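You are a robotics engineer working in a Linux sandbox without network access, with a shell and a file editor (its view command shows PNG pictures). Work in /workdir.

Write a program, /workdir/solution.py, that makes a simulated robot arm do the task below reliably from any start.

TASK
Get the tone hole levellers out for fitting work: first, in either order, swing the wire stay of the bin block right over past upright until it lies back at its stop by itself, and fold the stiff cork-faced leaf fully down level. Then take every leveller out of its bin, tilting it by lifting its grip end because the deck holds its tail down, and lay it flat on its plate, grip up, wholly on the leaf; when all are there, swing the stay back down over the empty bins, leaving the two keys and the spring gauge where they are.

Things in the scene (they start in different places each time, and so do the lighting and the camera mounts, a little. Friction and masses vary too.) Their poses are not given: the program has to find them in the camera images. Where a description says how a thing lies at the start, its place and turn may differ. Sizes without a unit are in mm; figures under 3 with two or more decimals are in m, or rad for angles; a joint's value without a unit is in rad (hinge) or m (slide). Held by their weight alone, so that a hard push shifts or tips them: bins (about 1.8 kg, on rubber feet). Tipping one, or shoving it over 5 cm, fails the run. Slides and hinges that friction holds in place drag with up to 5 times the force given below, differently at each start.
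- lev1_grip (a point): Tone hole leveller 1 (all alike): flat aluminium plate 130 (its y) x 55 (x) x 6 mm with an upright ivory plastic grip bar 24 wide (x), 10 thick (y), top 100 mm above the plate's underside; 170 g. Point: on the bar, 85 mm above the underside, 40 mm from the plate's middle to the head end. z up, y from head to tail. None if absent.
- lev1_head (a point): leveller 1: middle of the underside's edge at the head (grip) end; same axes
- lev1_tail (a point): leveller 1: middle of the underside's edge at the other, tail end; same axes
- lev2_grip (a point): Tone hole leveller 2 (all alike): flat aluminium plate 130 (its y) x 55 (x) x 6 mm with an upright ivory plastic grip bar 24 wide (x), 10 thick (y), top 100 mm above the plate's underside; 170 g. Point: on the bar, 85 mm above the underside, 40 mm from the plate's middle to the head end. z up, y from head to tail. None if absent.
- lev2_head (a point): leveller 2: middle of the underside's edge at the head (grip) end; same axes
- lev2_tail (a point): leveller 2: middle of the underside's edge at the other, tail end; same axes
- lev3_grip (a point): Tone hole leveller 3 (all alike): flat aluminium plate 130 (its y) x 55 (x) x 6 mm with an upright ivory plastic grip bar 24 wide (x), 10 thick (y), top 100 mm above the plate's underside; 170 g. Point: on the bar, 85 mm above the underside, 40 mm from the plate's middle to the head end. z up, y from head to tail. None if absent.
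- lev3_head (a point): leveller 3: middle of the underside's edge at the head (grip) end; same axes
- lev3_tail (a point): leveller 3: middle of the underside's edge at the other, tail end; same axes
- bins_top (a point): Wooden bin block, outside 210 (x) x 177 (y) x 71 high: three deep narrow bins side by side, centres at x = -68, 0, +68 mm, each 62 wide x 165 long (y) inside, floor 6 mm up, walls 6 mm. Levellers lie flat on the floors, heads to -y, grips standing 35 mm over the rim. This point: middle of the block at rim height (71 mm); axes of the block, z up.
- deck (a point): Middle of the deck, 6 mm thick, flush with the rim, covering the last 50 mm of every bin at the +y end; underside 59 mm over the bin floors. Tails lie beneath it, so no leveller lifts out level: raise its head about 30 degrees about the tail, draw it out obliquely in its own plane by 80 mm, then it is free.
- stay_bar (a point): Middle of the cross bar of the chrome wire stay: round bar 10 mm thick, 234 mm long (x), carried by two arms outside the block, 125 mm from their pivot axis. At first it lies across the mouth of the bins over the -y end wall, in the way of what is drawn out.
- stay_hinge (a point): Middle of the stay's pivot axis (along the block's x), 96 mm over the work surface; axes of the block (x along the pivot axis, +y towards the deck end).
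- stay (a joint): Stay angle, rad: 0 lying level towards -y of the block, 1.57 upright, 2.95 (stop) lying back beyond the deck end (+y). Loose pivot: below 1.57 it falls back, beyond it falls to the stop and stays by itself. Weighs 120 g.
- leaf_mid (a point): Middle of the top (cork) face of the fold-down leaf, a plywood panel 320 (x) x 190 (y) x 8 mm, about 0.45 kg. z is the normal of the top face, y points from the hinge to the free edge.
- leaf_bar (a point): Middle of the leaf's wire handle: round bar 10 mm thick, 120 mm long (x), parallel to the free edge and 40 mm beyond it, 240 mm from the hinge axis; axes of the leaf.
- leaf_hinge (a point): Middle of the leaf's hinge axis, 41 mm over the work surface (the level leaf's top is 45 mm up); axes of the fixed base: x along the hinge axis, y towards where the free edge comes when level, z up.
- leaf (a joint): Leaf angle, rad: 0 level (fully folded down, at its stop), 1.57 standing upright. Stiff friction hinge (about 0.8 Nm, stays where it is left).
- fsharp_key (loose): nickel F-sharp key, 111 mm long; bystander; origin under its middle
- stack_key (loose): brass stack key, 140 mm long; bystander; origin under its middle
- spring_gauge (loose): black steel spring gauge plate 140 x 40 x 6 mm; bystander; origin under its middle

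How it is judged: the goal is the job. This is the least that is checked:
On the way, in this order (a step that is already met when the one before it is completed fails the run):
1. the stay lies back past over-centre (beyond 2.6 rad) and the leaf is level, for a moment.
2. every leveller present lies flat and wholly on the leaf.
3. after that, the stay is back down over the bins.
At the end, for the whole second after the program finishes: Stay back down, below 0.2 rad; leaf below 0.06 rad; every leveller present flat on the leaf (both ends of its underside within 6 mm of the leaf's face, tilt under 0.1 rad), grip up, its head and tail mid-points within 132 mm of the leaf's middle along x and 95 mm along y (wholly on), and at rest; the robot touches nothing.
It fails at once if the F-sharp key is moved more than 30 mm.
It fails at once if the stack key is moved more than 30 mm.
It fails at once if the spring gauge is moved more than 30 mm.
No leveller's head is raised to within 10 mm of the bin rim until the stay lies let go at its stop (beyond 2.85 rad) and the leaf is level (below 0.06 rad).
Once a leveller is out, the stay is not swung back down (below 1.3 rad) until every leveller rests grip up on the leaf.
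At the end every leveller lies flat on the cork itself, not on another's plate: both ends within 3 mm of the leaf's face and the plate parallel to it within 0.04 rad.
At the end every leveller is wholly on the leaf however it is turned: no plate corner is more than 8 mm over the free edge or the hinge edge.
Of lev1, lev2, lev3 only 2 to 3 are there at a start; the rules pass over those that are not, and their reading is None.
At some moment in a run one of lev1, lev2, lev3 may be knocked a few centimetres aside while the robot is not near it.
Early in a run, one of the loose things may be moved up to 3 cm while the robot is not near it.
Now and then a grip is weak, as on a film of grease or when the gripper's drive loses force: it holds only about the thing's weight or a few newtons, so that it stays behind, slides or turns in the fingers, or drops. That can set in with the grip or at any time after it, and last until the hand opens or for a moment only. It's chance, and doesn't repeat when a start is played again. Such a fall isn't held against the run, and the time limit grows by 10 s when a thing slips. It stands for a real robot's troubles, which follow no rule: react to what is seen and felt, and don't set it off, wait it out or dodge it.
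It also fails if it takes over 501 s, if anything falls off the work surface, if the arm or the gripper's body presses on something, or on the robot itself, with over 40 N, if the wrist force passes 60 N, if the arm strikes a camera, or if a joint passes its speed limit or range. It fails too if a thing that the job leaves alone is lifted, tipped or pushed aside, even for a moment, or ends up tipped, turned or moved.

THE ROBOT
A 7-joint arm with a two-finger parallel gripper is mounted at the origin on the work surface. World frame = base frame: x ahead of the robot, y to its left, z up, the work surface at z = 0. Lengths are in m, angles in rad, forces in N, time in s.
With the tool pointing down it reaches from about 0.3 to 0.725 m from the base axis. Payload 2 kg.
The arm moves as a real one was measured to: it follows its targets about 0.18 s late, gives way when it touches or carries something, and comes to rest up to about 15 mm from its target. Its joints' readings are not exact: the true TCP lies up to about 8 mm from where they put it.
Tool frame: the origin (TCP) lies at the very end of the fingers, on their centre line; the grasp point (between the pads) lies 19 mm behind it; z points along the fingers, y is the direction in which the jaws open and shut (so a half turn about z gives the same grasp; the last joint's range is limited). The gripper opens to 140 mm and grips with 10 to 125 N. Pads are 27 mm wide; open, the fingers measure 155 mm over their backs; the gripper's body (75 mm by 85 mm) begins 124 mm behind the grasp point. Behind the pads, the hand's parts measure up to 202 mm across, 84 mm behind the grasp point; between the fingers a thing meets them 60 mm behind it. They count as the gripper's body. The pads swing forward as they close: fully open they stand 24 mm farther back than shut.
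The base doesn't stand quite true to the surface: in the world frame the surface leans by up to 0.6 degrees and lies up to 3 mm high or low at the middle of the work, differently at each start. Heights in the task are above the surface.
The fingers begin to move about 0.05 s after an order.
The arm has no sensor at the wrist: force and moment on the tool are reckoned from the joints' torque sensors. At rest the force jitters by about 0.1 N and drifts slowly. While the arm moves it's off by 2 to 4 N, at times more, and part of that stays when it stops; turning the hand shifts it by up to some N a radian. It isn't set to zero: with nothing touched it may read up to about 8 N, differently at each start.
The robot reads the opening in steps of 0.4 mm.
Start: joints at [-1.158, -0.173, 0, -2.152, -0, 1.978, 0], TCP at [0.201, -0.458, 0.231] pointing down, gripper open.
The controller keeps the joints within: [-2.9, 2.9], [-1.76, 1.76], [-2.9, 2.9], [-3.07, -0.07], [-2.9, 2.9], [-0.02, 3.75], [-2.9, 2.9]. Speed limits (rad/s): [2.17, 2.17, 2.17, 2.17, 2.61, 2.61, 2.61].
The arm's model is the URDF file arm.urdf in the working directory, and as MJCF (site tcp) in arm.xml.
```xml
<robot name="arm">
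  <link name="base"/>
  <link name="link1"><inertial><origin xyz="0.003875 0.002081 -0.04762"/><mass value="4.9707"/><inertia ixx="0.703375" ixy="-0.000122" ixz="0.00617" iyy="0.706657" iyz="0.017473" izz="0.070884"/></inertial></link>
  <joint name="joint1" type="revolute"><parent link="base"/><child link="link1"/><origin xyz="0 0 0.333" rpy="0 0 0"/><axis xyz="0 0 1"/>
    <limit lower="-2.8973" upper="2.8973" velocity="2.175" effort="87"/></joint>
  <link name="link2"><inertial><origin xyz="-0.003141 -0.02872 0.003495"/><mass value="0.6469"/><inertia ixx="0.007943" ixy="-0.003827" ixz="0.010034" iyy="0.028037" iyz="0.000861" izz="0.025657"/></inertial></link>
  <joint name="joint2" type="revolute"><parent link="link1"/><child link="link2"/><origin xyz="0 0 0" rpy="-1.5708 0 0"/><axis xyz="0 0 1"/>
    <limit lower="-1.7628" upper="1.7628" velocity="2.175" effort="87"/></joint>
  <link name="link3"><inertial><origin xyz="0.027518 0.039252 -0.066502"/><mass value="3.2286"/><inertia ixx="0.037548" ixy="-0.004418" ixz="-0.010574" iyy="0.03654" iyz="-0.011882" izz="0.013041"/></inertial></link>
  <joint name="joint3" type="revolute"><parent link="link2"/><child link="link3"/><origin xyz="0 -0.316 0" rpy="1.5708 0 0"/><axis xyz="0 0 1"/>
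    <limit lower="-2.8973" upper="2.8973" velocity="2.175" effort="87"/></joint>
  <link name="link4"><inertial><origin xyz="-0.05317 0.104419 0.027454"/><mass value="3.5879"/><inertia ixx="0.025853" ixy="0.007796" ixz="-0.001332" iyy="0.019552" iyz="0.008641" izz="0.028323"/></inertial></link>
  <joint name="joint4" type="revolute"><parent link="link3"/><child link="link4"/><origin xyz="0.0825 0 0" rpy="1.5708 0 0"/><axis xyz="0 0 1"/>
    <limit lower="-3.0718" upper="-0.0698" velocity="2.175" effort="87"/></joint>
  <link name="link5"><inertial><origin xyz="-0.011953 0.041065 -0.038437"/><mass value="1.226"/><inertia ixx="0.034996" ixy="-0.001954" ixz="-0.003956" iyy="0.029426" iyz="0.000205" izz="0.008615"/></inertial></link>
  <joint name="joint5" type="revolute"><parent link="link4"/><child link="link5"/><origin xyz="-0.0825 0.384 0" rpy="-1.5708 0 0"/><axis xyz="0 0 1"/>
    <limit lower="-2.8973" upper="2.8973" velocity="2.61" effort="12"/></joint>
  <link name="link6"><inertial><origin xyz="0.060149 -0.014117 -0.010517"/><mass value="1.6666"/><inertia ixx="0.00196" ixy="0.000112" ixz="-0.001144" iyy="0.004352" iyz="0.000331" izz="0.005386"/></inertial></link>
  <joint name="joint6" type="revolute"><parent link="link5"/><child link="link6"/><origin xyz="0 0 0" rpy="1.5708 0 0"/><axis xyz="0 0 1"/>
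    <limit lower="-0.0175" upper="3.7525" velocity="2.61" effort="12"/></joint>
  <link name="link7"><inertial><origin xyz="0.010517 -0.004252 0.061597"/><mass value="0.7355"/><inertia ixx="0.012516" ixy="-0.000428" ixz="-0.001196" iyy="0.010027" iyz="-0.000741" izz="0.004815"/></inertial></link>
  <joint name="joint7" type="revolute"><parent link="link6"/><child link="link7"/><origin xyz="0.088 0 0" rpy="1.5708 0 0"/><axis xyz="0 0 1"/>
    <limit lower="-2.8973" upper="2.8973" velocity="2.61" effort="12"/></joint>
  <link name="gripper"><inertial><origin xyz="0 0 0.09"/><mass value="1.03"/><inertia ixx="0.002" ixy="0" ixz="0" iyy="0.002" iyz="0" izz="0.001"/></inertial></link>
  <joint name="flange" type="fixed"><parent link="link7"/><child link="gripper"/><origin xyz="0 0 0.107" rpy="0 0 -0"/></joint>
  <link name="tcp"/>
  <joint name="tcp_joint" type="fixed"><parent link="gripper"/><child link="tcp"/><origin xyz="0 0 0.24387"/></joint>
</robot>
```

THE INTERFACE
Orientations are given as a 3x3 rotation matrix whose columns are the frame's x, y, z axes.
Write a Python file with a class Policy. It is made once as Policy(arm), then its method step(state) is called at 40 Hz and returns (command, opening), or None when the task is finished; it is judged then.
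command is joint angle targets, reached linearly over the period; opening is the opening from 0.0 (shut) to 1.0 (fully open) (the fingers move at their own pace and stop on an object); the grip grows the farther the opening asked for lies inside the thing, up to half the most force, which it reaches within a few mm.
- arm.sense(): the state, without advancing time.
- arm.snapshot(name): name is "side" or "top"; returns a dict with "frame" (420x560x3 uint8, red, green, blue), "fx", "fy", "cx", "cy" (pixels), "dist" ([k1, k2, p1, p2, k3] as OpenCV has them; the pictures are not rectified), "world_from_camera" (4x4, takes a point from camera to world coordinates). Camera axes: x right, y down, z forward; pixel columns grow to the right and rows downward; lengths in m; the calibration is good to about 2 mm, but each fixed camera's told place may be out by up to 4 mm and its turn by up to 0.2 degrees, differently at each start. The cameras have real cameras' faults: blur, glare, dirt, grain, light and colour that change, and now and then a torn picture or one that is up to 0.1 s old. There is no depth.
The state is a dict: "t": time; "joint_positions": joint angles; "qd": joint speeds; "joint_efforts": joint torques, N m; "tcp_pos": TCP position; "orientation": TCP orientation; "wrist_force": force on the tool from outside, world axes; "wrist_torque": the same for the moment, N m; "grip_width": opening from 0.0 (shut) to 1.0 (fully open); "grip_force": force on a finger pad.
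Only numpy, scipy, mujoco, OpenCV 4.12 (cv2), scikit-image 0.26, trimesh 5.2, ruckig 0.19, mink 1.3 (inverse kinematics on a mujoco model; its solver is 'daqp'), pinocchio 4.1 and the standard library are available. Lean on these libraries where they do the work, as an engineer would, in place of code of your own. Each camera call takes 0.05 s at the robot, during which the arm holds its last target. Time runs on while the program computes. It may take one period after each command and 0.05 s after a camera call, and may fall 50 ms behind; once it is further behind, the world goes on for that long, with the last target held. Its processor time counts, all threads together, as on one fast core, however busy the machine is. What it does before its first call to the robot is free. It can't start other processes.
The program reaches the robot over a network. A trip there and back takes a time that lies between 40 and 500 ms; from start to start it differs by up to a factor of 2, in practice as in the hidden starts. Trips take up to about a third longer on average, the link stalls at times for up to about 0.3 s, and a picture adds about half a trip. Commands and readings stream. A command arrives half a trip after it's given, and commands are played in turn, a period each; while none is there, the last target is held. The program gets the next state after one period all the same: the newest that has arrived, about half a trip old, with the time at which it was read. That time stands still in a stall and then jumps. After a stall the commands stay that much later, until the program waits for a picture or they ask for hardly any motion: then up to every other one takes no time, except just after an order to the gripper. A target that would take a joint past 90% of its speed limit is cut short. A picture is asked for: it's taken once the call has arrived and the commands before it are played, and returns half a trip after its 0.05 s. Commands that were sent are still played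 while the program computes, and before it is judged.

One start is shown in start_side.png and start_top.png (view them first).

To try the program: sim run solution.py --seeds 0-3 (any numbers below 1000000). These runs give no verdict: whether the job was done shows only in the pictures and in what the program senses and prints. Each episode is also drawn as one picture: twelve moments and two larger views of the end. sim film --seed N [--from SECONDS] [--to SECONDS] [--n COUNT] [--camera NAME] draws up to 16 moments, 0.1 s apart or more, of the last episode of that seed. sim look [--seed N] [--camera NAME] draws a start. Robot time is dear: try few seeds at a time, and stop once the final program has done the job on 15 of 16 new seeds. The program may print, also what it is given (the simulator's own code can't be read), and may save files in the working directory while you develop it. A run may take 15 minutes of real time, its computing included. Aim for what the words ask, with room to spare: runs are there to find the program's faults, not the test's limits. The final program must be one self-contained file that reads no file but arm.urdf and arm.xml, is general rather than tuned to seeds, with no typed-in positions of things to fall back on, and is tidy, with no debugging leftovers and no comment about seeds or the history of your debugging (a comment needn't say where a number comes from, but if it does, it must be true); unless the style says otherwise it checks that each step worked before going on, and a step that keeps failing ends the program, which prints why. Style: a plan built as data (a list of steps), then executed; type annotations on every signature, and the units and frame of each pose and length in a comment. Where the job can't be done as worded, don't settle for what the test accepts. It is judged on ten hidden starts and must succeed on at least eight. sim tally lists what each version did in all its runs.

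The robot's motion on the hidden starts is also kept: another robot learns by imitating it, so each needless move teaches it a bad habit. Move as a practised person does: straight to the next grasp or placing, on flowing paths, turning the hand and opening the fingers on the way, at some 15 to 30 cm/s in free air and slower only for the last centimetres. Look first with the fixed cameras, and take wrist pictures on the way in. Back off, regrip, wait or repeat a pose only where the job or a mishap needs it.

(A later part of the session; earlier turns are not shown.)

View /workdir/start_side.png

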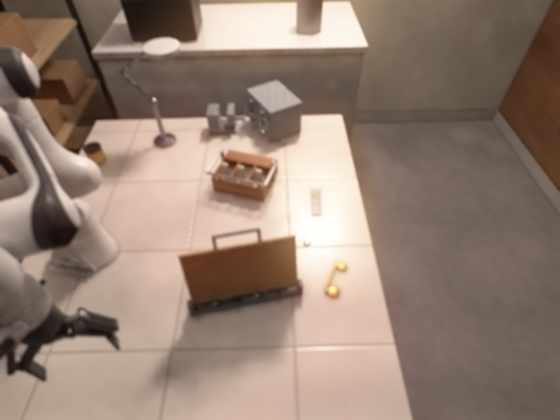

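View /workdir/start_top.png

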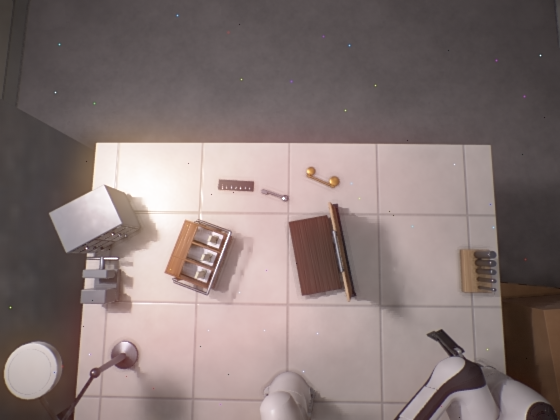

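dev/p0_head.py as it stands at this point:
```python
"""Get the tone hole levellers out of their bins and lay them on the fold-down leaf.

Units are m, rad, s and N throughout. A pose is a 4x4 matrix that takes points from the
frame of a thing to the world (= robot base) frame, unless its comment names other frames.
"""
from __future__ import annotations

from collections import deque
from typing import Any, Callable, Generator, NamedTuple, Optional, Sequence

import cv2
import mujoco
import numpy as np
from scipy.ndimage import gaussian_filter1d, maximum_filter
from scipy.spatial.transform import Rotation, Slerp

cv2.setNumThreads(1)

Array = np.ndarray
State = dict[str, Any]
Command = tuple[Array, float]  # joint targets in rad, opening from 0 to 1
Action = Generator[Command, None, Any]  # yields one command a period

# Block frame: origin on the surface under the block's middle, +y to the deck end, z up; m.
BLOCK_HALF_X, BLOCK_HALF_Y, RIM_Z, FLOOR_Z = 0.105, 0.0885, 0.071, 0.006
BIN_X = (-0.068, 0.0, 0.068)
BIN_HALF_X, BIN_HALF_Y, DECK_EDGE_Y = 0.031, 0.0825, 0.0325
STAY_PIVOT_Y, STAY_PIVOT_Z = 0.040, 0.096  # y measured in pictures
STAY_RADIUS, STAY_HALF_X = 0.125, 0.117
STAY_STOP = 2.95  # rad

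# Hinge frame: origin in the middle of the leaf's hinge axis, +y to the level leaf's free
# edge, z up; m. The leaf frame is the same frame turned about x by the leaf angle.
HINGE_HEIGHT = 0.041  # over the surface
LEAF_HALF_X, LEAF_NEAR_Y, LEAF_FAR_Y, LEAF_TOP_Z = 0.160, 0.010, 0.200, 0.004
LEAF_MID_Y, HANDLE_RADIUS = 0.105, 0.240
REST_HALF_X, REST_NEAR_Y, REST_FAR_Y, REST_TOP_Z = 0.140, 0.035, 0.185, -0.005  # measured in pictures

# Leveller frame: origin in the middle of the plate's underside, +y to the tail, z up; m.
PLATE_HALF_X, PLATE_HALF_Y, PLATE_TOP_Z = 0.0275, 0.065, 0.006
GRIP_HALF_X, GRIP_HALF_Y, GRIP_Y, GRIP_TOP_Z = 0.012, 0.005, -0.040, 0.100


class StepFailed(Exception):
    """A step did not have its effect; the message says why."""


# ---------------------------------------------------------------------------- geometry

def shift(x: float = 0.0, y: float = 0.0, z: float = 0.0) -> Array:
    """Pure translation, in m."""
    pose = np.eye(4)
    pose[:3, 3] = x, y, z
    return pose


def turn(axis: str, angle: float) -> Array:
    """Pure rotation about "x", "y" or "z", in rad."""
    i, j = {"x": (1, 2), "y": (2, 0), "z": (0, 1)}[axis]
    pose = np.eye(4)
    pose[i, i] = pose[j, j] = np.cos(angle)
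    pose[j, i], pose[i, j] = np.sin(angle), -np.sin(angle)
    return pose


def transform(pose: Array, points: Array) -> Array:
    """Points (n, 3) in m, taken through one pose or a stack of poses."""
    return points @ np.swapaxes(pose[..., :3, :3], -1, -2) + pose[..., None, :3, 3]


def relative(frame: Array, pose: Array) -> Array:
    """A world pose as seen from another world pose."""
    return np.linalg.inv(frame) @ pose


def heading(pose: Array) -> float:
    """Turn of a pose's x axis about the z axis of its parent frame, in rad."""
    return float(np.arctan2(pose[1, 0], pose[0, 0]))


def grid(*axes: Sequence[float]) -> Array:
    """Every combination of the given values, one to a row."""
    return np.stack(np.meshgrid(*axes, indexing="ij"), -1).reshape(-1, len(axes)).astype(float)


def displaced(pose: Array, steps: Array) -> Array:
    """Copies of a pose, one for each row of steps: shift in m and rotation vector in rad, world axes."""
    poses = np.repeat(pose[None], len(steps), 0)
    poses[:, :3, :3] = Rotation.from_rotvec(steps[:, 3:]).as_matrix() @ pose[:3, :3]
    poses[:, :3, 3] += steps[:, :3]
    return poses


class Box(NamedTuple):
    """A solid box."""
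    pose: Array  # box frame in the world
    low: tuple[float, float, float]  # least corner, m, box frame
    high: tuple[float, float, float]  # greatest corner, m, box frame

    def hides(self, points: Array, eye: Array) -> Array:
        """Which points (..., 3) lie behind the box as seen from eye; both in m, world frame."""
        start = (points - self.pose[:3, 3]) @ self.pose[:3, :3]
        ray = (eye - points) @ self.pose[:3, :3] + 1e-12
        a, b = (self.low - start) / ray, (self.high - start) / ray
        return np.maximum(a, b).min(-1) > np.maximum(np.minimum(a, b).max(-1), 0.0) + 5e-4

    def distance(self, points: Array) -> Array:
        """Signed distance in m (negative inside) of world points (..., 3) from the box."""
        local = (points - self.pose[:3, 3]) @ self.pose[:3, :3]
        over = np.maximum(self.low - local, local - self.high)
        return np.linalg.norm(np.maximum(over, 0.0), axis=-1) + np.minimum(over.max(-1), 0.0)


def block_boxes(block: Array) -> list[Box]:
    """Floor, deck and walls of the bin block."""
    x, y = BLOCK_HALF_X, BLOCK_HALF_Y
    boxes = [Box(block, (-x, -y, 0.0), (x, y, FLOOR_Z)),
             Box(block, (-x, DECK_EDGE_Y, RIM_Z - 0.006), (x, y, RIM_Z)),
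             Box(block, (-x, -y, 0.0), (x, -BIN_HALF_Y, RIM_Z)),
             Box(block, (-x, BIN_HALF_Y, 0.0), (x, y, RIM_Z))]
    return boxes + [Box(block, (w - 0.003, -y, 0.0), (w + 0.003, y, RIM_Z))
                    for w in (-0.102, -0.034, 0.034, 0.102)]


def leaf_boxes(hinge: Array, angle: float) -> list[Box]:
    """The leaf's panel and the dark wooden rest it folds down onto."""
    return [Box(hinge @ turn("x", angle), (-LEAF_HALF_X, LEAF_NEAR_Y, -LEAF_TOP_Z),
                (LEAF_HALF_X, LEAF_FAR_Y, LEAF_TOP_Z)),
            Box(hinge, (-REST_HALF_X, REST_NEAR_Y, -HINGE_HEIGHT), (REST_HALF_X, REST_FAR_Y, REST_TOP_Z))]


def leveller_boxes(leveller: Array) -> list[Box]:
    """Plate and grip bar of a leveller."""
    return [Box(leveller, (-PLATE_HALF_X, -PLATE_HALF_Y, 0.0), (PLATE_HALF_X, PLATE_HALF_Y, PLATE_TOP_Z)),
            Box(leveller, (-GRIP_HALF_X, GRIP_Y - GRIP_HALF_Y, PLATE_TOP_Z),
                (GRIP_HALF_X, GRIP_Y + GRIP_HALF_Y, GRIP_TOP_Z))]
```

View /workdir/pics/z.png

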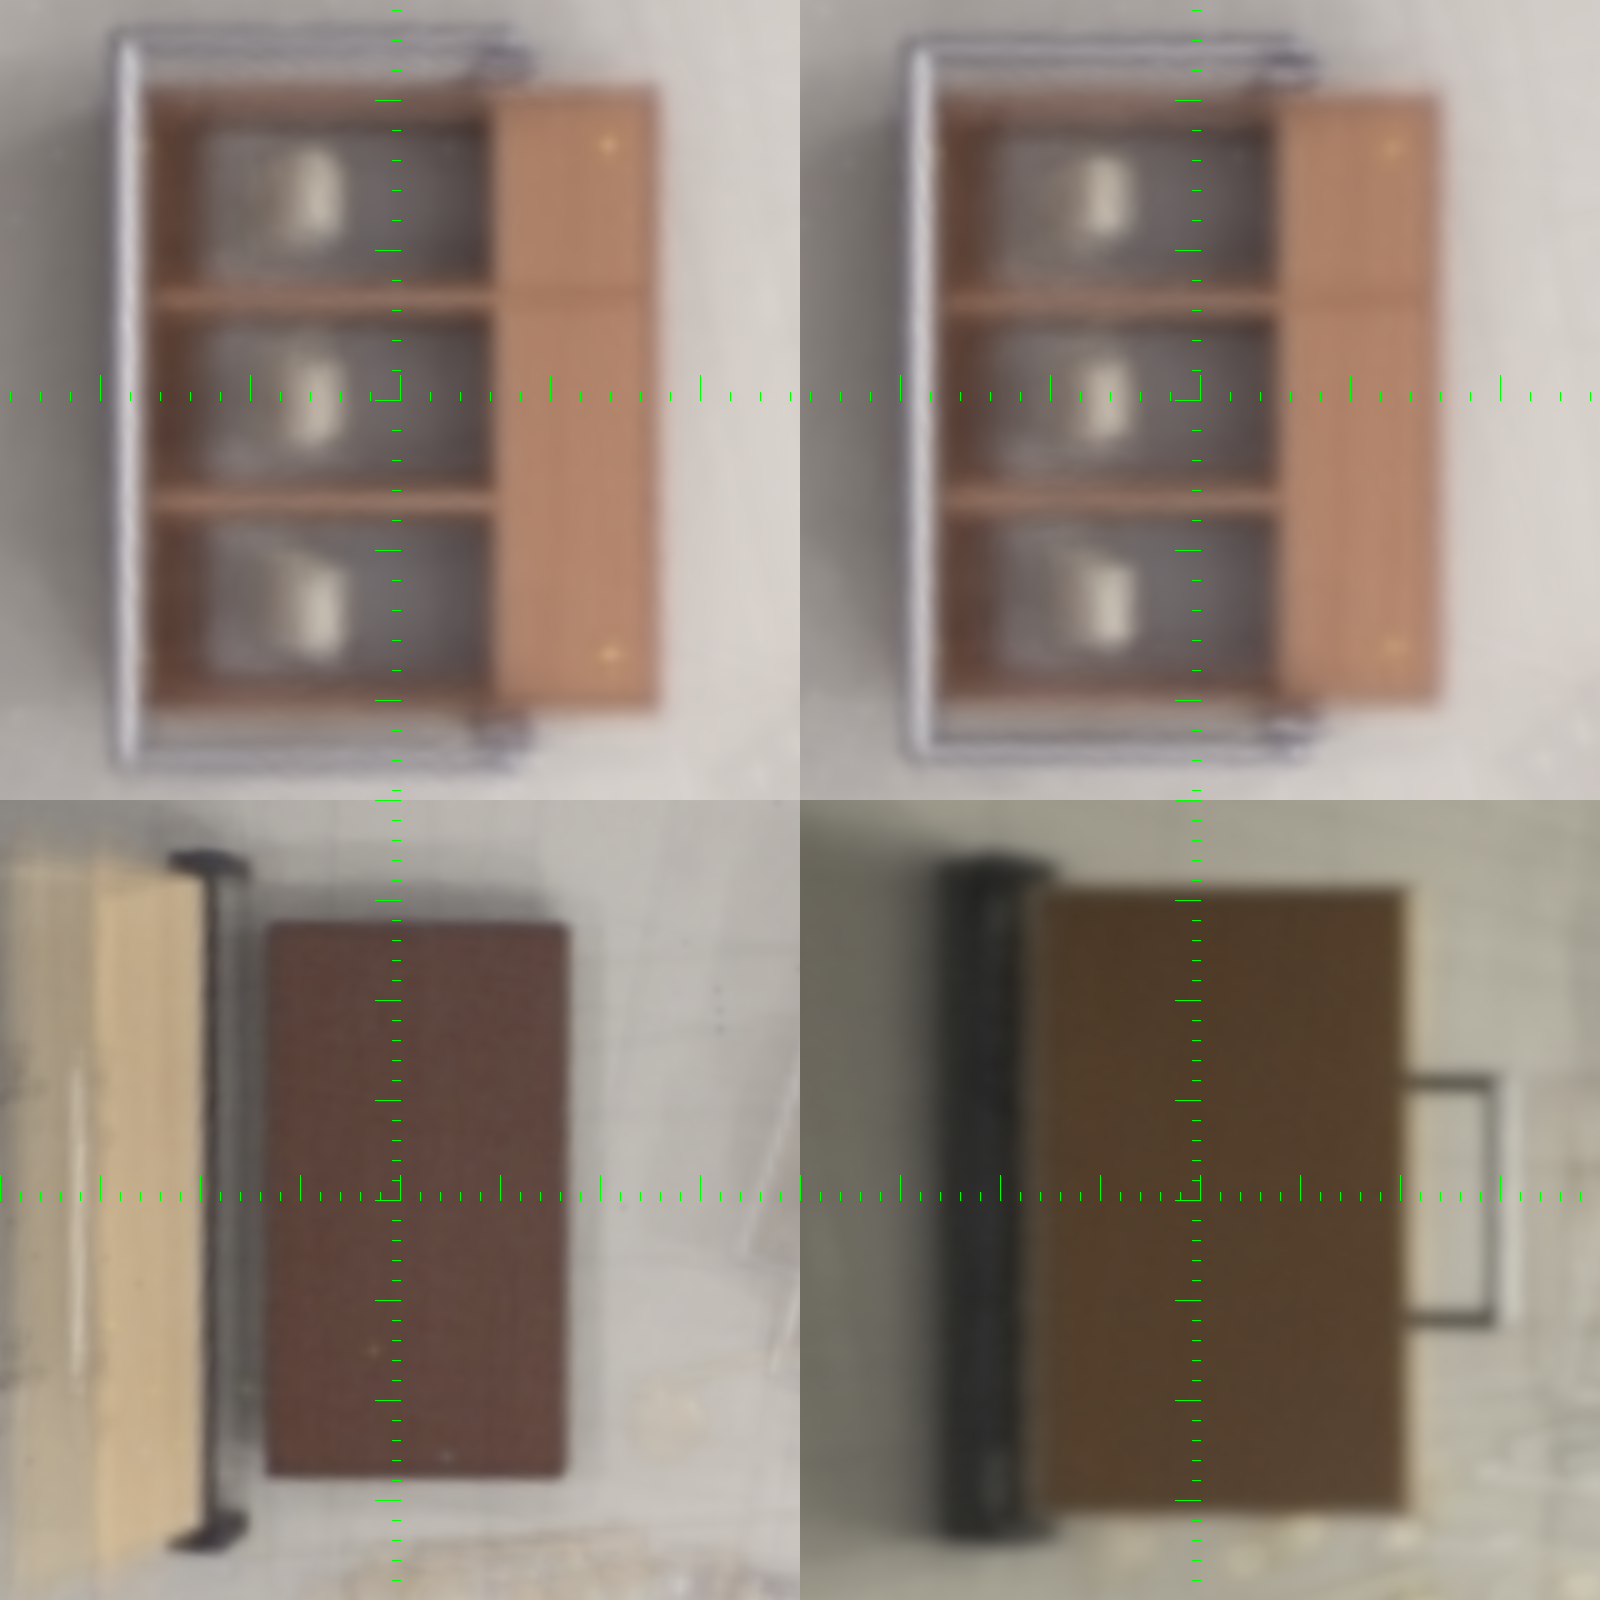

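```bash
cd /workdir; sed -i 's/STAY_PIVOT_Z = 0.040, 0.096/STAY_PIVOT_Z = 0.0325, 0.096/' dev/p0_head.py; cat dev/p0_head.py > dev/idn.py; cat >> dev/idn.py <<'E'
import mink,pickle
class Policy:
    def __init__(s,arm):
        s.arm=arm; s.m=mujoco.MjModel.from_xml_path('arm.xml'); s.c=mink.Configuration(s.m)
        s.ft=mink.FrameTask('tcp','site',1.0,0.5); s.pt=mink.PostureTask(s.m,[0,0,0.01,0,0,0,0]); s.pt.set_target(np.zeros(7))
        q=np.array([-1.158, -0.173, 0, -2.152, -0, 1.978, 0]); s.c.update(q)
        P=s.c.get_transform_frame_to_world('tcp','site').as_matrix()
        D=turn('x',np.pi); s.Q=[]
        for T,dur,o in [(shift(.45,-.3,.42)@D,2,.3),(shift(.55,-.3,.36)@D,1,0),(shift(.55,.2,.36)@D,2.5,.3),(shift(.55,.2,.2)@D,1.2,.3),(shift(.55,.2,.23)@turn('x',-.5)@D,1.5,.3),(shift(.55,.15,.25)@turn('x',-.5)@D,1.5,.3),(shift(.5,.15,.25)@D,1.5,.3)]:
            sl=Slerp([0,1],Rotation.from_matrix([P[:3,:3],T[:3,:3]]))
            for u in list(np.linspace(0,1,int(dur*40)))+[1]*40:
                u=min(1,u*u*(3-2*u)); X=P*(1-u)+T*u; X[:3,:3]=sl(u).as_matrix()
                s.ft.set_target(mink.SE3.from_matrix(X))
                for _ in range(3): s.c.integrate_inplace(mink.solve_ik(s.c,[s.ft,s.pt],1.0,'daqp',damping=1e-5),1.0)
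                s.Q.append((s.c.q.copy(),o))
            P=T
        s.L=[]
    def step(s,st):
        i=len(s.L)
        if i==len(s.Q):
            pickle.dump(s.L,open('data/id_%.3f.pkl'%s.L[0][1]['wrist_force'][0],'wb')); return None
        s.L.append((s.Q[i],st)); return s.Q[i]
E
sim run dev/idn.py --seeds 1-2; cat > dev/a1.py <<'E'
import pickle,glob,numpy as np,mujoco
np.set_printoptions(precision=1,suppress=True,linewidth=200)
m=mujoco.MjModel.from_xml_path('arm.xml');d=mujoco.MjData(m)
for f in glob.glob('data/id_*'):
    L=pickle.load(open(f,'rb'))
    for i,((q,o),st) in enumerate(L):
        if i%14: continue
        d.qpos[:]=q;mujoco.mj_forward(m,d);p=d.site_xpos[0].copy()
        d.qpos[:]=st['joint_positions'];mujoco.mj_forward(m,d)
        print('%.2f %.3f'%(i/40,i/40-st['t']),1e3*(p-st['tcp_pos']),1e3*(q-st['joint_positions']),st['wrist_force'],'%.3f %.1f'%(st['grip_width'],st['grip_force']))
E
python3 dev/a1.py
```

```text
seed 1: ran (19.77 s)
  peaks (forces smoothed over 0.04 s; joint_speed as a share of its limit): {'wrist_N': 1.26, 'joint_speed': 0.25}
seed 2: ran (19.68 s)
  peaks (forces smoothed over 0.04 s; joint_speed as a share of its limit): {'wrist_N': 1.31, 'joint_speed': 0.25}
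seed 1 drawn, picture: /workdir/pics/film_26_1.png
seed 2 drawn, picture: /workdir/pics/film_26_2.png
2 run
0.00 0.000 [-0.3  0.7 -1.2] [-0.   1.  -0.1 -1.3  0.  -0.1 -0. ] [-0.1  0.  -2.3] 1.000 0.0
0.35 0.167 [20.4 13.8 14.5] [ 48.8 -16.9  -0.   20.2   0.  -39.6 -47.4] [-0.2 -0.1 -2.2] 1.000 0.0
0.70 0.167 [67.5 44.4 53.1] [ 163.7  -37.5   -1.7   97.5    0.  -137.6 -162. ] [-1.2 -1.7 -1.7] 0.454 0.0
1.05 0.175 [94.4 64.9 81. ] [ 237.2    0.6   -8.1  207.9    0.  -209.6 -250.1] [-1.2 -1.8 -3. ] 0.301 0.0
1.40 0.175 [96.6 64.4 81. ] [ 237.5   93.8  -12.8  310.3   -0.  -224.6 -274.9] [-0.3  0.6 -1.1] 0.301 0.0
1.75 0.167 [76.3 42.9 58.4] [ 171.3  163.4  -14.7  339.6   -0.  -195.5 -231.3] [-0.9  0.2 -2.2] 0.301 0.0
2.10 0.167 [31.9 13.2 24.8] [  69.7  106.8  -14.8  194.5   -0.  -106.6 -119.6] [-0.4  2.4 -3.1] 0.301 0.0
2.45 0.167 [ 2.  -3.1  4.4] [ 12.1  33.9 -14.8  55.6  -0.  -35.5 -43.2] [-1.   2.7 -2.1] 0.301 0.0
2.80 0.167 [-1.4 -2.4  2.6] [  9.6  16.5 -14.7  29.3  -0.  -23.  -30. ] [-0.5  1.8 -3.5] 0.301 0.0
3.15 0.175 [ 5.  -2.4 -1.7] [ 16.1  30.1 -14.7  34.4  -0.  -14.5 -22.6] [-0.4  2.  -3.3] 0.301 0.0
3.50 0.167 [ 50.5  -2.4 -29. ] [ 58.9 138.9 -14.7  99.8  -0.   29.   20.3] [-0.3  1.9 -3.1] 0.139 0.0
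3.85 0.175 [ 80.4  -4.4 -44.2] [ 78.  219.8 -14.7 172.7  -0.   47.4  56.2] [-1.3  1.3 -2. ] 0.000 0.0
4.20 0.175 [ 35.3  -4.8 -12.7] [ 35.8 106.5 -14.7 111.2  -0.    1.6  38. ] [-0.4  0.6 -3.3] 0.000 0.0
4.55 0.175 [ 5.2 -4.3  5.7] [ 12.2  17.1 -14.7  36.7  -0.   -9.8  16. ] [ 1.8  1.9 -1.5] 0.000 0.0
4.90 0.175 [ 2.  -2.4  1.5] [ 12.1  13.3 -14.4  22.8  -0.   -9.8  15.5] [ 0.7  2.3 -1.5] 0.000 0.0
5.25 0.167 [ 1.9 11.9  1.4] [ 32.3 -13.2 -14.4 -14.5  -0.    0.8  35.7] [ 0.9  2.4 -1.8] 0.000 0.0
5.60 0.167 [ 1.7 71.1  1.4] [ 120.5 -106.7  -14.4 -140.8   -0.    33.6  123.3] [ 0.1  2.1 -1.2] 0.298 0.0
5.95 0.167 [ -9.3 133.4   0.1] [ 220.4 -193.8  -14.3 -254.1   -0.    60.4  224.7] [-0.2  1.  -0.7] 0.301 0.0
6.30 0.175 [-12.3 162.   -3.9] [ 288.4 -163.   -14.3 -217.2   -0.    63.2  296.6] [-0.7 -0.2 -1.6] 0.301 0.0
6.65 0.167 [-11.1 159.9  -4.4] [299.9 -61.8 -14.5 -89.7  -0.   39.  310.3] [-1.   0.7 -2.9] 0.301 0.0
7.00 0.167 [ -7.9 134.6  -2.7] [253.6  26.3 -15.1  22.9  -0.   14.7 264.1] [-0.8  0.6 -1.9] 0.301 0.0
7.35 0.175 [ 0.5 87.2 -2.3] [161.9  71.4 -15.1  82.2  -0.   -4.3 171.5] [-1.8  2.2 -1.5] 0.301 0.0
7.70 0.175 [ 7.2 25.8  2.1] [ 53.3  46.6 -15.1  63.5  -0.  -11.7  60.3] [-0.4  0.9 -1.5] 0.301 0.0
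8.05 0.167 [3.6 0.9 3. ] [ 14.4  14.4 -15.1  26.2  -0.  -11.7  17.7] [-1.   1.4 -3.1] 0.301 0.0
8.40 0.167 [1.9 1.5 2. ] [ 14.4  12.4 -13.2  21.7  -0.  -11.7  17.2] [-1.   1.6 -2.1] 0.301 0.0
8.75 0.167 [  1.9   1.5 -16.7] [ 14.4   2.4 -13.2 -39.3  -0.   39.2  17.2] [-0.8  1.6 -2.4] 0.301 0.0
9.10 0.167 [  1.9   1.5 -79.9] [  14.4   -8.7  -13.2 -215.    -0.   205.    17.2] [-0.   1.7 -2.4] 0.301 0.0
9.45 0.167 [  -4.5   -0.8 -107.7] [  14.4   -1.1  -13.2 -277.8   -0.   280.4   17.1] [ 0.1  0.8 -0.8] 0.301 0.0
9.80 0.167 [ -6.4  -1.6 -50.4] [  14.4   -6.7  -13.2 -141.1   -0.   145.4   17.1] [ 0.5  2.1 -0.5] 0.301 0.0
10.15 0.167 [-3.6 -0.7 -3.6] [ 14.4 -21.8 -13.2 -40.7  -0.   32.1  17.1] [ 0.4  0.6 -3.1] 0.301 0.0
10.50 0.167 [-3.8 -0.7 -0.8] [ 14.4 -21.9 -13.2 -33.1  -0.   22.1  17.1] [-0.   1.4 -2.7] 0.301 0.0
10.85 0.175 [-3.8 -0.8  0.1] [ 21.6 -17.5 -13.2 -24.  -14.9  12.2  30.5] [ 0.   1.3 -2.8] 0.301 0.0
11.20 0.175 [-3.8 -0.8  7.2] [  81.    25.9  -13.2   56.  -129.4  -76.2  130.2] [-0.   1.  -2.8] 0.301 0.0
11.55 0.167 [-1.5 -2.2 17.5] [ 143.8  109.8  -13.2  185.9 -234.8 -217.7  202.2] [-0.5  0.3 -2.5] 0.301 0.0
11.90 0.167 [ 6.6 -2.  15.8] [ 134.7  168.5  -13.2  239.  -205.8 -248.9  153.4] [ 0.6  1.9 -3.1] 0.301 0.0
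12.25 0.167 [ 7.6 -2.1 10.3] [  72.3  111.1  -13.2  152.2 -104.4 -146.3   68.9] [ 0.7  1.  -5.1] 0.301 0.0
12.60 0.167 [ 5.8 -3.4  5.6] [ 21.3  33.6 -13.2  51.3 -27.8 -42.2  19.5] [-0.6  1.1 -4. ] 0.301 0.0
12.95 0.167 [ 3.2 -3.4  4.1] [ 16.2  15.9 -12.   25.2 -18.8 -23.5  14.3] [-1.   1.4 -3.5] 0.301 0.0
13.30 0.167 [ 2.9 -4.   3.6] [ 15.3  14.5 -11.8  22.  -19.1 -21.8  13.6] [-1.4  1.  -3.3] 0.301 0.0
13.65 0.167 [  3.  -14.4   7.8] [  1.7  -7.1 -11.8  -0.2 -23.  -16.1   1.9] [-1.5  0.9 -3.2] 0.301 0.0
14.00 0.175 [  1.9 -29.1  14.2] [-20.9 -41.1  -8.5 -33.7 -27.3  -7.4 -18. ] [ 0.5  1.6 -4.1] 0.301 0.0
14.35 0.167 [ -2.4 -34.1  17.2] [-34.2 -67.1  -0.6 -61.7 -26.3   1.4 -37.1] [ 1.2  2.5 -3.5] 0.301 0.0
14.70 0.167 [ -7.1 -25.8   9.2] [-20.5 -60.4  -0.3 -70.4 -23.3   9.3 -41.6] [-0.6  2.7 -3.6] 0.301 0.0
15.05 0.175 [ -7.  -13.5   3.7] [ -3.9 -40.   -0.3 -53.9 -19.5   9.3 -28.5] [-0.3  2.2 -3.1] 0.301 0.0
15.40 0.167 [ -5.7 -10.8   2.8] [ -1.2 -33.6  -0.3 -46.7 -19.    9.3 -25.7] [-0.9  3.3 -3. ] 0.301 0.0
15.75 0.167 [ -5.7 -10.7   3.1] [ -1.8 -35.1  -0.3 -47.7 -17.7  10.7 -26.3] [-0.6  3.8 -2.7] 0.301 0.0
16.10 0.167 [-14.5 -10.7   3.1] [ -37.3 -111.7   -0.3 -130.9   47.9   78.4  -60.2] [-0.7  4.  -2.6] 0.301 0.0
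16.45 0.167 [-30.3  -6.9   0.9] [-104.9 -228.7   -0.3 -262.3  181.3  188.9 -140.3] [ 1.   2.3 -4.2] 0.301 0.0
16.80 0.167 [-39.6  -3.4  -2.3] [-132.2 -247.2   -0.3 -294.7  247.8  200.  -201.4] [ 0.   2.2 -3.3] 0.301 0.0
17.15 0.175 [-30.9  -1.   -4. ] [ -94.2 -167.7   -0.1 -211.4  186.5  129.7 -169.7] [ 1.4  2.1 -4. ] 0.301 0.0
17.50 0.167 [-14.1   1.5  -3. ] [-23.8 -67.2   0.1 -89.3  58.8  50.8 -65.7] [-0.5  2.4 -1.7] 0.301 0.0
17.85 0.167 [-7.8  2.4 -1.5] [ -6.9 -36.3   0.1 -48.1  26.7  27.9 -36. ] [ 0.9  1.4 -3. ] 0.301 0.0
0.00 0.000 [-0.3  0.7 -1.2] [-0.   1.1 -0.  -1.3 -0.  -0.1  0. ] [-0.3 -2.6 -0.6] 1.000 0.0
0.35 0.250 [20.4 13.8 14.5] [ 48.8 -16.9   0.   20.2   0.  -39.6 -47.4] [-0.3 -2.6 -0.6] 1.000 0.0
0.70 0.250 [71.5 46.  53.3] [ 170.8  -37.5   -0.1   97.9    0.  -137.6 -162.5] [-0.4 -2.4 -0.8] 0.766 0.0
1.05 0.250 [116.9  78.   96.3] [ 285.9  -11.5   -4.7  234.5    0.  -247.5 -289.3] [-1.2 -2.5 -2.1] 0.301 0.0
1.40 0.250 [126.5  84.6 104.4] [ 308.    89.4  -11.1  364.8   -0.  -280.6 -338.5] [ 0.6 -0.8 -2.5] 0.301 0.0
1.75 0.250 [106.2  66.3  85.2] [ 245.6  175.9  -14.1  419.7   -0.  -257.3 -305.8] [ 1.8  0.7 -1.3] 0.301 0.0
2.10 0.250 [56.9 28.9 42.6] [ 123.4  151.4  -14.8  290.2   -0.  -159.6 -183.1] [ 2.2  2.8 -1.1] 0.301 0.0
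2.45 0.250 [12.9  2.  11.7] [ 31.5  64.1 -14.8 110.8  -0.  -63.  -70.8] [ 2.8  3.2 -1.7] 0.301 0.0
2.80 0.258 [-0.8 -2.8  2.8] [  9.6  20.9 -14.7  35.4  -0.  -26.  -33.3] [ 0.8  5.1 -1.6] 0.301 0.0
3.15 0.250 [ 4.9 -2.4 -1.5] [ 16.1  30.1 -14.7  34.8  -0.  -14.9 -22.8] [ 0.6  5.6 -1.9] 0.301 0.0
3.50 0.250 [ 50.5  -2.4 -29.1] [ 58.9 139.  -14.7  99.8  -0.   29.   20.3] [ 0.7  5.6 -1.7] 0.301 0.0
3.85 0.250 [ 91.7  -2.8 -52.7] [ 91.7 249.2 -14.7 187.3  -0.   55.5  56.2] [ 2.   5.1 -0.8] 0.000 0.0
4.20 0.250 [ 58.8  -4.6 -29. ] [ 56.6 169.1 -14.7 150.9  -0.   21.4  53.8] [1.4 4.7 0.1] 0.000 0.0
4.55 0.250 [13.4 -5.1  1.7] [ 17.5  42.8 -14.7  61.9  -0.   -9.4  21.4] [ 1.8  5.2 -0.4] 0.000 0.0
4.90 0.250 [ 2.8 -2.8  3.1] [ 12.1  13.3 -14.4  26.1  -0.   -9.8  15.5] [ 1.1  3.9 -0.8] 0.000 0.0
5.25 0.267 [ 1.9 11.9  1.4] [ 32.3 -13.2 -14.4 -14.5  -0.    0.8  35.7] [ 1.7  4.8 -0.5] 0.000 0.0
5.60 0.250 [ 1.9 71.6  1.4] [ 121.4 -106.7  -14.4 -140.8   -0.    33.6  124.8] [ 1.9  5.1 -0.4] 0.056 0.0
5.95 0.258 [ -2.3 154.1   1.4] [ 255.1 -203.9  -14.3 -264.9   -0.    60.4  257.8] [ 1.3  3.4 -0.4] 0.301 0.0
6.30 0.250 [-11.6 201.1  -1.9] [ 349.6 -207.4  -14.3 -271.2   -0.    70.6  356.2] [ 3.5  2.9 -0.2] 0.301 0.0
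6.65 0.250 [-12.  209.9  -4.8] [ 384.8  -98.5  -14.3 -137.    -0.    48.6  394.5] [1.3 4.1 0.1] 0.301 0.0
7.00 0.258 [ -9.6 187.6  -3.6] [347.9  16.9 -14.8   9.   -0.   19.4 358.5] [ 2.7  3.2 -0.3] 0.301 0.0
7.35 0.250 [ -4.6 127.1  -2.5] [233.8  72.3 -15.1  82.2  -0.   -0.6 243.9] [ 1.6  3.9 -0.2] 0.301 0.0
7.70 0.250 [ 6.1 51.1  0.7] [ 96.6  65.6 -15.1  83.1  -0.  -11.5 105. ] [ 0.9  5.2 -1.2] 0.301 0.0
8.05 0.250 [5.5 6.2 2.9] [ 21.9  24.2 -15.1  37.9  -0.  -11.7  27.1] [2.8 4.5 0.1] 0.301 0.0
8.40 0.258 [2.3 1.3 2.5] [ 14.4  12.4 -13.7  22.7  -0.  -11.7  17.2] [3.  4.  0.5] 0.301 0.0
8.75 0.267 [  1.9   1.5 -16.7] [ 14.4   2.4 -13.2 -39.3  -0.   39.2  17.2] [2.4 4.  0.3] 0.301 0.0
9.10 0.250 [  1.9   1.5 -80.6] [  14.4   -7.6  -13.2 -215.    -0.   205.    17.2] [2.3 4.1 0.4] 0.301 0.0
9.45 0.250 [  -0.7    0.6 -132.8] [  14.4    4.8  -13.2 -334.1   -0.   340.7   17.1] [2.6 4.5 2.5] 0.301 0.0
9.80 0.250 [ -6.5  -1.6 -85. ] [  14.4    1.5  -13.2 -218.3   -0.   227.9   17.1] [3.1 5.3 0.4] 0.301 0.0
10.15 0.250 [ -5.   -1.2 -19.5] [ 14.4 -16.5 -13.2 -74.9  -0.   70.9  17.1] [ 1.3  5.6 -1.3] 0.301 0.0
10.50 0.250 [-3.4 -0.6 -0.7] [ 14.4 -21.9 -13.2 -33.1  -0.   23.2  17.1] [3.5 4.  0.3] 0.301 0.0
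10.85 0.250 [-3.8 -0.8  0.1] [ 21.6 -17.4 -13.2 -24.  -14.9  12.2  30.5] [3.8 4.1 0.5] 0.301 0.0
11.20 0.258 [-3.8 -0.8  7.2] [  81.    25.9  -13.2   56.  -129.4  -76.2  130.3] [3.8 4.  0.5] 0.301 0.0
11.55 0.250 [-3.3 -2.1 17.6] [ 162.   109.8  -13.2  186.9 -269.5 -224.4  233.4] [ 3.6  2.3 -0.6] 0.301 0.0
11.90 0.250 [ 4.1 -1.9 21.6] [ 174.9  192.2  -13.2  285.  -274.  -310.1  210.4] [ 3.1  3.8 -1.7] 0.301 0.0
12.25 0.258 [ 7.6 -2.  13.9] [ 111.9  158.3  -13.2  216.9 -166.2 -219.2  113.6] [ 2.7  5.2 -2.4] 0.301 0.0
12.60 0.250 [ 6.9 -2.6  7.3] [ 39.5  64.8 -13.2  91.4 -54.9 -81.2  36.2] [ 2.1  5.2 -2.1] 0.301 0.0
12.95 0.250 [ 4.1 -4.   5.1] [ 16.2  18.3 -13.2  30.8 -19.4 -27.   14.3] [ 1.2  7.5 -0.7] 0.301 0.0
13.30 0.250 [ 2.9 -4.   3.7] [ 15.3  14.5 -11.8  22.1 -19.1 -21.9  13.6] [ 1.7  6.6 -1.4] 0.301 0.0
13.65 0.250 [  3.  -14.5   7.8] [  1.7  -7.1 -11.8  -0.2 -23.  -16.1   1.9] [ 1.8  6.5 -1.4] 0.301 0.0
14.00 0.250 [  2.8 -31.1  14.6] [-20.9 -41.1 -11.3 -33.7 -29.1  -7.6 -18. ] [ 1.9  7.3 -1.8] 0.301 0.0
14.35 0.250 [ -0.1 -40.1  19.7] [-41.3 -70.6  -2.5 -61.7 -29.7  -0.2 -37.1] [ 1.8  7.7 -2.2] 0.301 0.0
14.70 0.258 [ -4.8 -33.4  14.7] [-32.3 -70.6  -0.3 -72.2 -25.8   6.8 -45. ] [ 1.3  7.2 -3.6] 0.301 0.0
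15.05 0.250 [ -7.5 -18.7   5.8] [-10.5 -49.1  -0.3 -62.2 -21.    9.3 -34.2] [ 2.7  6.7 -2. ] 0.301 0.0
15.40 0.250 [ -6.2 -11.1   2.7] [ -1.2 -34.5  -0.3 -48.4 -19.    9.3 -25.8] [ 1.9  5.3 -1.4] 0.301 0.0
15.75 0.258 [ -5.7 -10.7   3.1] [ -1.8 -35.1  -0.3 -47.7 -17.8  10.7 -26.3] [ 2.6  5.7 -2.1] 0.301 0.0
16.10 0.250 [-14.5 -10.7   3.1] [ -37.3 -111.7   -0.3 -130.9   47.9   78.4  -60.2] [ 2.3  5.8 -2.4] 0.301 0.0
16.45 0.250 [-30.9 -10.4   2.9] [-110.3 -241.9   -0.3 -275.7  181.3  195.2 -146.7] [ 1.9  6.  -2.2] 0.301 0.0
16.80 0.258 [-45.2  -4.3  -1. ] [-165.1 -304.4   -0.3 -354.3  304.4  250.4 -236.4] [ 2.5  7.9 -1.5] 0.301 0.0
17.15 0.250 [-39.2  -2.2  -3.6] [-131.9 -226.7   -0.3 -278.5  254.   178.5 -219.3] [ 3.5  5.7 -1.9] 0.301 0.0
17.50 0.250 [-21.1   0.4  -3.6] [ -52.2 -106.7    0.1 -138.4  110.3   80.8 -109.3] [ 3.   4.8 -0.6] 0.301 0.0
17.85 0.250 [-9.3  2.6 -2.3] [ -8.2 -42.6   0.1 -57.7  31.   33.5 -40.1] [ 3.6  4.9 -0.2] 0.301 0.0
```

```bash
cd /workdir; cat > dev/a2.py <<'E'
import pickle,glob,numpy as np,mujoco
from scipy.ndimage import gaussian_filter1d as g
np.set_printoptions(precision=2,suppress=True,linewidth=200)
m=mujoco.MjModel.from_xml_path('arm.xml');d=mujoco.MjData(m)
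Kq=np.array([40,30,50,25,35,25,10.])
for f in glob.glob('data/id_*'):
  L=pickle.load(open(f,'rb'))
  Q=np.array([l[0][0] for l in L]);T=np.array([l[1]['t'] for l in L]);q=np.array([l[1]['joint_positions'] for l in L]);qd=np.array([l[1]['qd'] for l in L])
  ti=np.arange(len(L))/40;h=np.median(ti-T)
  T,u=np.unique(T,return_index=True);q=q[u];qd=g(qd[u],1,axis=0);qdd=np.gradient(g(qd,1.5,axis=0),g(T,1.5),axis=0)
  for dl in (0,.012,.025,.04,.06):
    qc=np.stack([np.interp(T,ti+h+dl,Q[:,j]) for j in range(7)],1)
    A=[];b=[]
    for k in range(len(T)):
        d.qpos[:]=q[k];d.qvel[:]=0;mujoco.mj_forward(m,d);g0=d.qfrc_bias.copy();d.qvel[:]=qd[k];mujoco.mj_forward(m,d);Jp=np.zeros((3,7));Jr=Jp.copy();mujoco.mj_jacSite(m,d,Jp,Jr,0)
        M=np.zeros(7);mujoco.mj_mulM(m,d,M,qdd[k]);e=qc[k]-q[k]
        R=np.c_[Jp.T@Jp@e,Jr.T@Jr@e,-Jp.T@Jp@qd[k],-Jr.T@Jr@qd[k],-np.diag(qd[k]),-np.diag(np.sign(qd[k]))]
        ok=abs(qd[k])>.03
        A.append(R[ok]);b.append((M+d.qfrc_bias-g0-Kq*e)[ok])
    A=np.vstack(A);b=np.hstack(b);x=np.linalg.lstsq(A,b,rcond=None)[0];print(h,dl,x,np.std(A@x-b))
E
python3 dev/a2.py
```

View /workdir/pics/film_26_1.png

```text
0.16670000000000051 0 [109.05   0.92  16.19   0.18  10.39   7.99  -2.51   7.9    7.24   5.18   2.22   0.27   0.45   0.89   1.02   1.     0.47   0.27] 0.40904659034092455
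0.16670000000000051 0.012 [119.83   2.05  17.14   0.44   9.86   7.64  -2.69   7.67   6.83   4.88   2.1    0.27   0.45   0.94   1.04   1.03   0.47   0.29] 0.3953693285293885
0.16670000000000051 0.025 [131.13   3.26  17.84   0.68   9.26   7.26  -2.86   7.41   6.38   4.55   1.96   0.26   0.45   0.99   1.06   1.07   0.47   0.31] 0.3850295614044085
0.16670000000000051 0.04 [143.38   4.65  18.17   0.93   8.56   6.84  -3.01   7.09   5.85   4.18   1.81   0.25   0.45   1.04   1.08   1.11   0.48   0.34] 0.3794857200989431
0.16670000000000051 0.06 [156.54   6.27  17.58   1.15   7.63   6.31  -3.2    6.65   5.14   3.7    1.61   0.25   0.44   1.08   1.11   1.15   0.48   0.38] 0.38327898090761486
0.25 0 [108.02  -0.2   16.27   0.03  10.41   7.91   4.64   8.1    7.27   5.22   2.19   0.29   0.46   0.65   1.     0.94   0.45   0.24] 0.4061127091712156
0.25 0.012 [118.57   0.75  17.22   0.27   9.86   7.55   4.97   7.87   6.85   4.91   2.06   0.29   0.46   0.69   1.02   0.97   0.45   0.26] 0.3926272412961925
0.25 0.025 [130.02   1.82  17.99   0.51   9.26   7.16   5.16   7.62   6.39   4.58   1.93   0.28   0.46   0.72   1.04   1.     0.45   0.28] 0.38219078990289224
0.25 0.04 [142.02   3.    18.32   0.75   8.56   6.73   5.39   7.31   5.84   4.21   1.77   0.28   0.46   0.75   1.06   1.04   0.45   0.31] 0.3766217880001083
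0.25 0.06 [155.2    4.44  17.79   0.98   7.63   6.19   5.3    6.88   5.11   3.71   1.57   0.28   0.45   0.79   1.09   1.08   0.45   0.34] 0.3801761947178734
```

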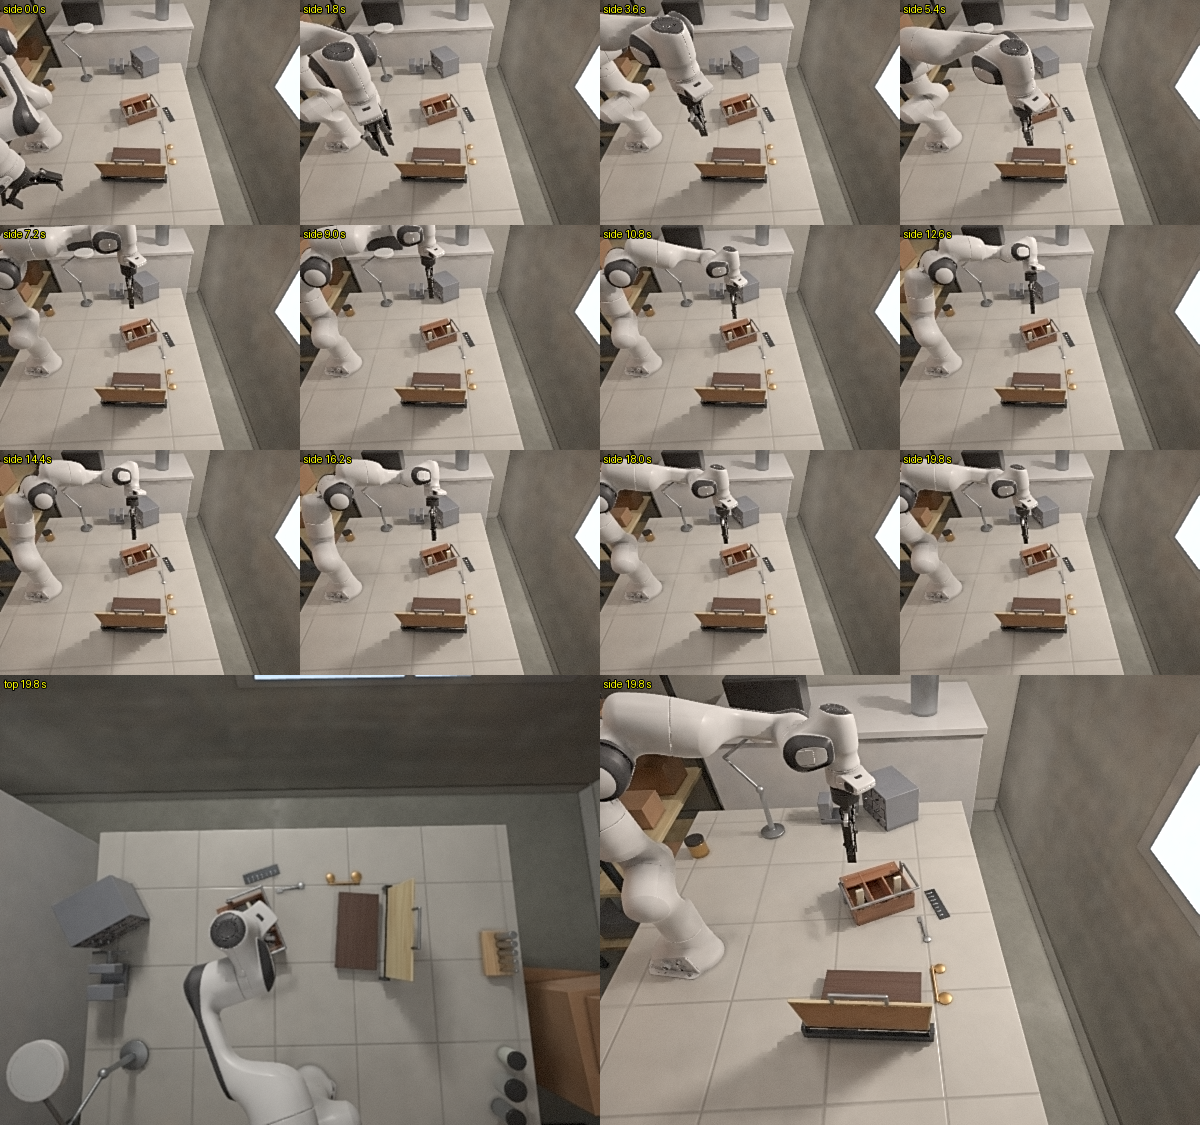

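```bash
cd /workdir; cat > dev/a2.py <<'E'
import pickle,glob,numpy as np,mujoco
from scipy.ndimage import gaussian_filter1d as g
np.set_printoptions(precision=4,suppress=True,linewidth=200)
m=mujoco.MjModel.from_xml_path('arm.xml');d=mujoco.MjData(m)
for f in glob.glob('data/id_*'):
  L=pickle.load(open(f,'rb'))
  Q=np.array([l[0][0] for l in L]);T=np.array([l[1]['t'] for l in L]);q=np.array([l[1]['joint_positions'] for l in L]);qd=np.array([l[1]['qd'] for l in L])
  ti=np.arange(len(L))/40;h=np.median(ti-T)
  T,u=np.unique(T,return_index=True);q=q[u];qd=g(qd[u],1,axis=0);qdd=np.gradient(g(qd,1.5,axis=0),g(T,1.5),axis=0)
  for dl in (0,.025,.05):
    qc=np.stack([np.interp(T,ti+h+dl,Q[:,j]) for j in range(7)],1)
    I=[]
    for k in range(len(T)):
        d.qpos[:]=q[k];d.qvel[:]=0;mujoco.mj_forward(m,d);g0=d.qfrc_bias.copy();d.qvel[:]=qd[k];mujoco.mj_forward(m,d)
        M=np.zeros(7);mujoco.mj_mulM(m,d,M,qdd[k]);I.append(M+d.qfrc_bias-g0)
    I=np.array(I);print(h,dl)
    for j in (0,1,3,4,5,6):
        ok=abs(qd[:,j])>.02
        A=np.c_[qd[:,j],np.sign(qd[:,j]),I[:,j],np.ones(len(T))][ok];b=(qc-q)[ok,j];x=np.linalg.lstsq(A,b,rcond=None)[0];print(' ',j,x,'K %.0f'%(1/x[2]),'%.4f'%np.std(A@x-b))
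E
python3 dev/a2.py
```

```text
0.16670000000000051 0
  0 [0.2052 0.0099 0.0126 0.0042] K 80 0.0036
  1 [ 0.3143  0.0103  0.0136 -0.0117] K 74 0.0184
  3 [ 0.2584  0.0362  0.0091 -0.0121] K 110 0.0195
  4 [0.2111 0.0202 0.1517 0.0027] K 7 0.0030
  5 [ 0.2383  0.0192  0.0697 -0.0004] K 14 0.0171
  6 [ 0.2284  0.023   0.5806 -0.0079] K 2 0.0052
0.16670000000000051 0.025
  0 [0.1808 0.0099 0.0098 0.0042] K 102 0.0035
  1 [ 0.2949  0.0102  0.0114 -0.0117] K 87 0.0171
  3 [ 0.2376  0.0357  0.0064 -0.0123] K 155 0.0170
  4 [0.188  0.0203 0.1132 0.0024] K 9 0.0025
  5 [ 0.2151  0.0194  0.0412 -0.0004] K 24 0.0153
  6 [ 0.205   0.0229  0.4311 -0.0079] K 2 0.0048
0.16670000000000051 0.05
  0 [0.1562 0.0099 0.0074 0.0042] K 136 0.0034
  1 [ 0.2745  0.0102  0.0094 -0.0116] K 106 0.0160
  3 [ 0.2159  0.0353  0.0039 -0.0125] K 258 0.0150
  4 [0.1642 0.0205 0.0778 0.0022] K 13 0.0021
  5 [ 0.191   0.0196  0.0143 -0.0004] K 70 0.0140
  6 [ 0.1811  0.0228  0.2941 -0.0078] K 3 0.0044
0.25 0
  0 [0.2079 0.0097 0.0128 0.0043] K 78 0.0031
  1 [ 0.3139  0.0105  0.0135 -0.0115] K 74 0.0185
  3 [ 0.2622  0.0359  0.0093 -0.0117] K 107 0.0197
  4 [0.2087 0.021  0.1499 0.0027] K 7 0.0030
  5 [ 0.2383  0.0199  0.0563 -0.001 ] K 18 0.0172
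  6 [ 0.2315  0.0229  0.593  -0.0086] K 2 0.0052
0.25 0.025
  0 [0.1836 0.0097 0.01   0.0043] K 100 0.0029
  1 [ 0.2946  0.0104  0.0114 -0.0115] K 88 0.0172
  3 [ 0.2416  0.0354  0.0066 -0.0119] K 151 0.0172
  4 [0.1862 0.0209 0.1105 0.0025] K 9 0.0024
  5 [ 0.2153  0.02    0.0279 -0.001 ] K 36 0.0154
  6 [ 0.2081  0.0227  0.4412 -0.0086] K 2 0.0048
0.25 0.05
  0 [0.159  0.0098 0.0075 0.0043] K 133 0.0028
  1 [ 0.2742  0.0104  0.0094 -0.0115] K 106 0.0161
  3 [ 0.22   0.035  0.004 -0.012] K 249 0.0150
  4 [0.163  0.0208 0.0742 0.0023] K 13 0.0020
  5 [ 0.1915  0.0202  0.001  -0.0011] K 954 0.0140
  6 [ 0.1843  0.0226  0.302  -0.0085] K 3 0.0045
```

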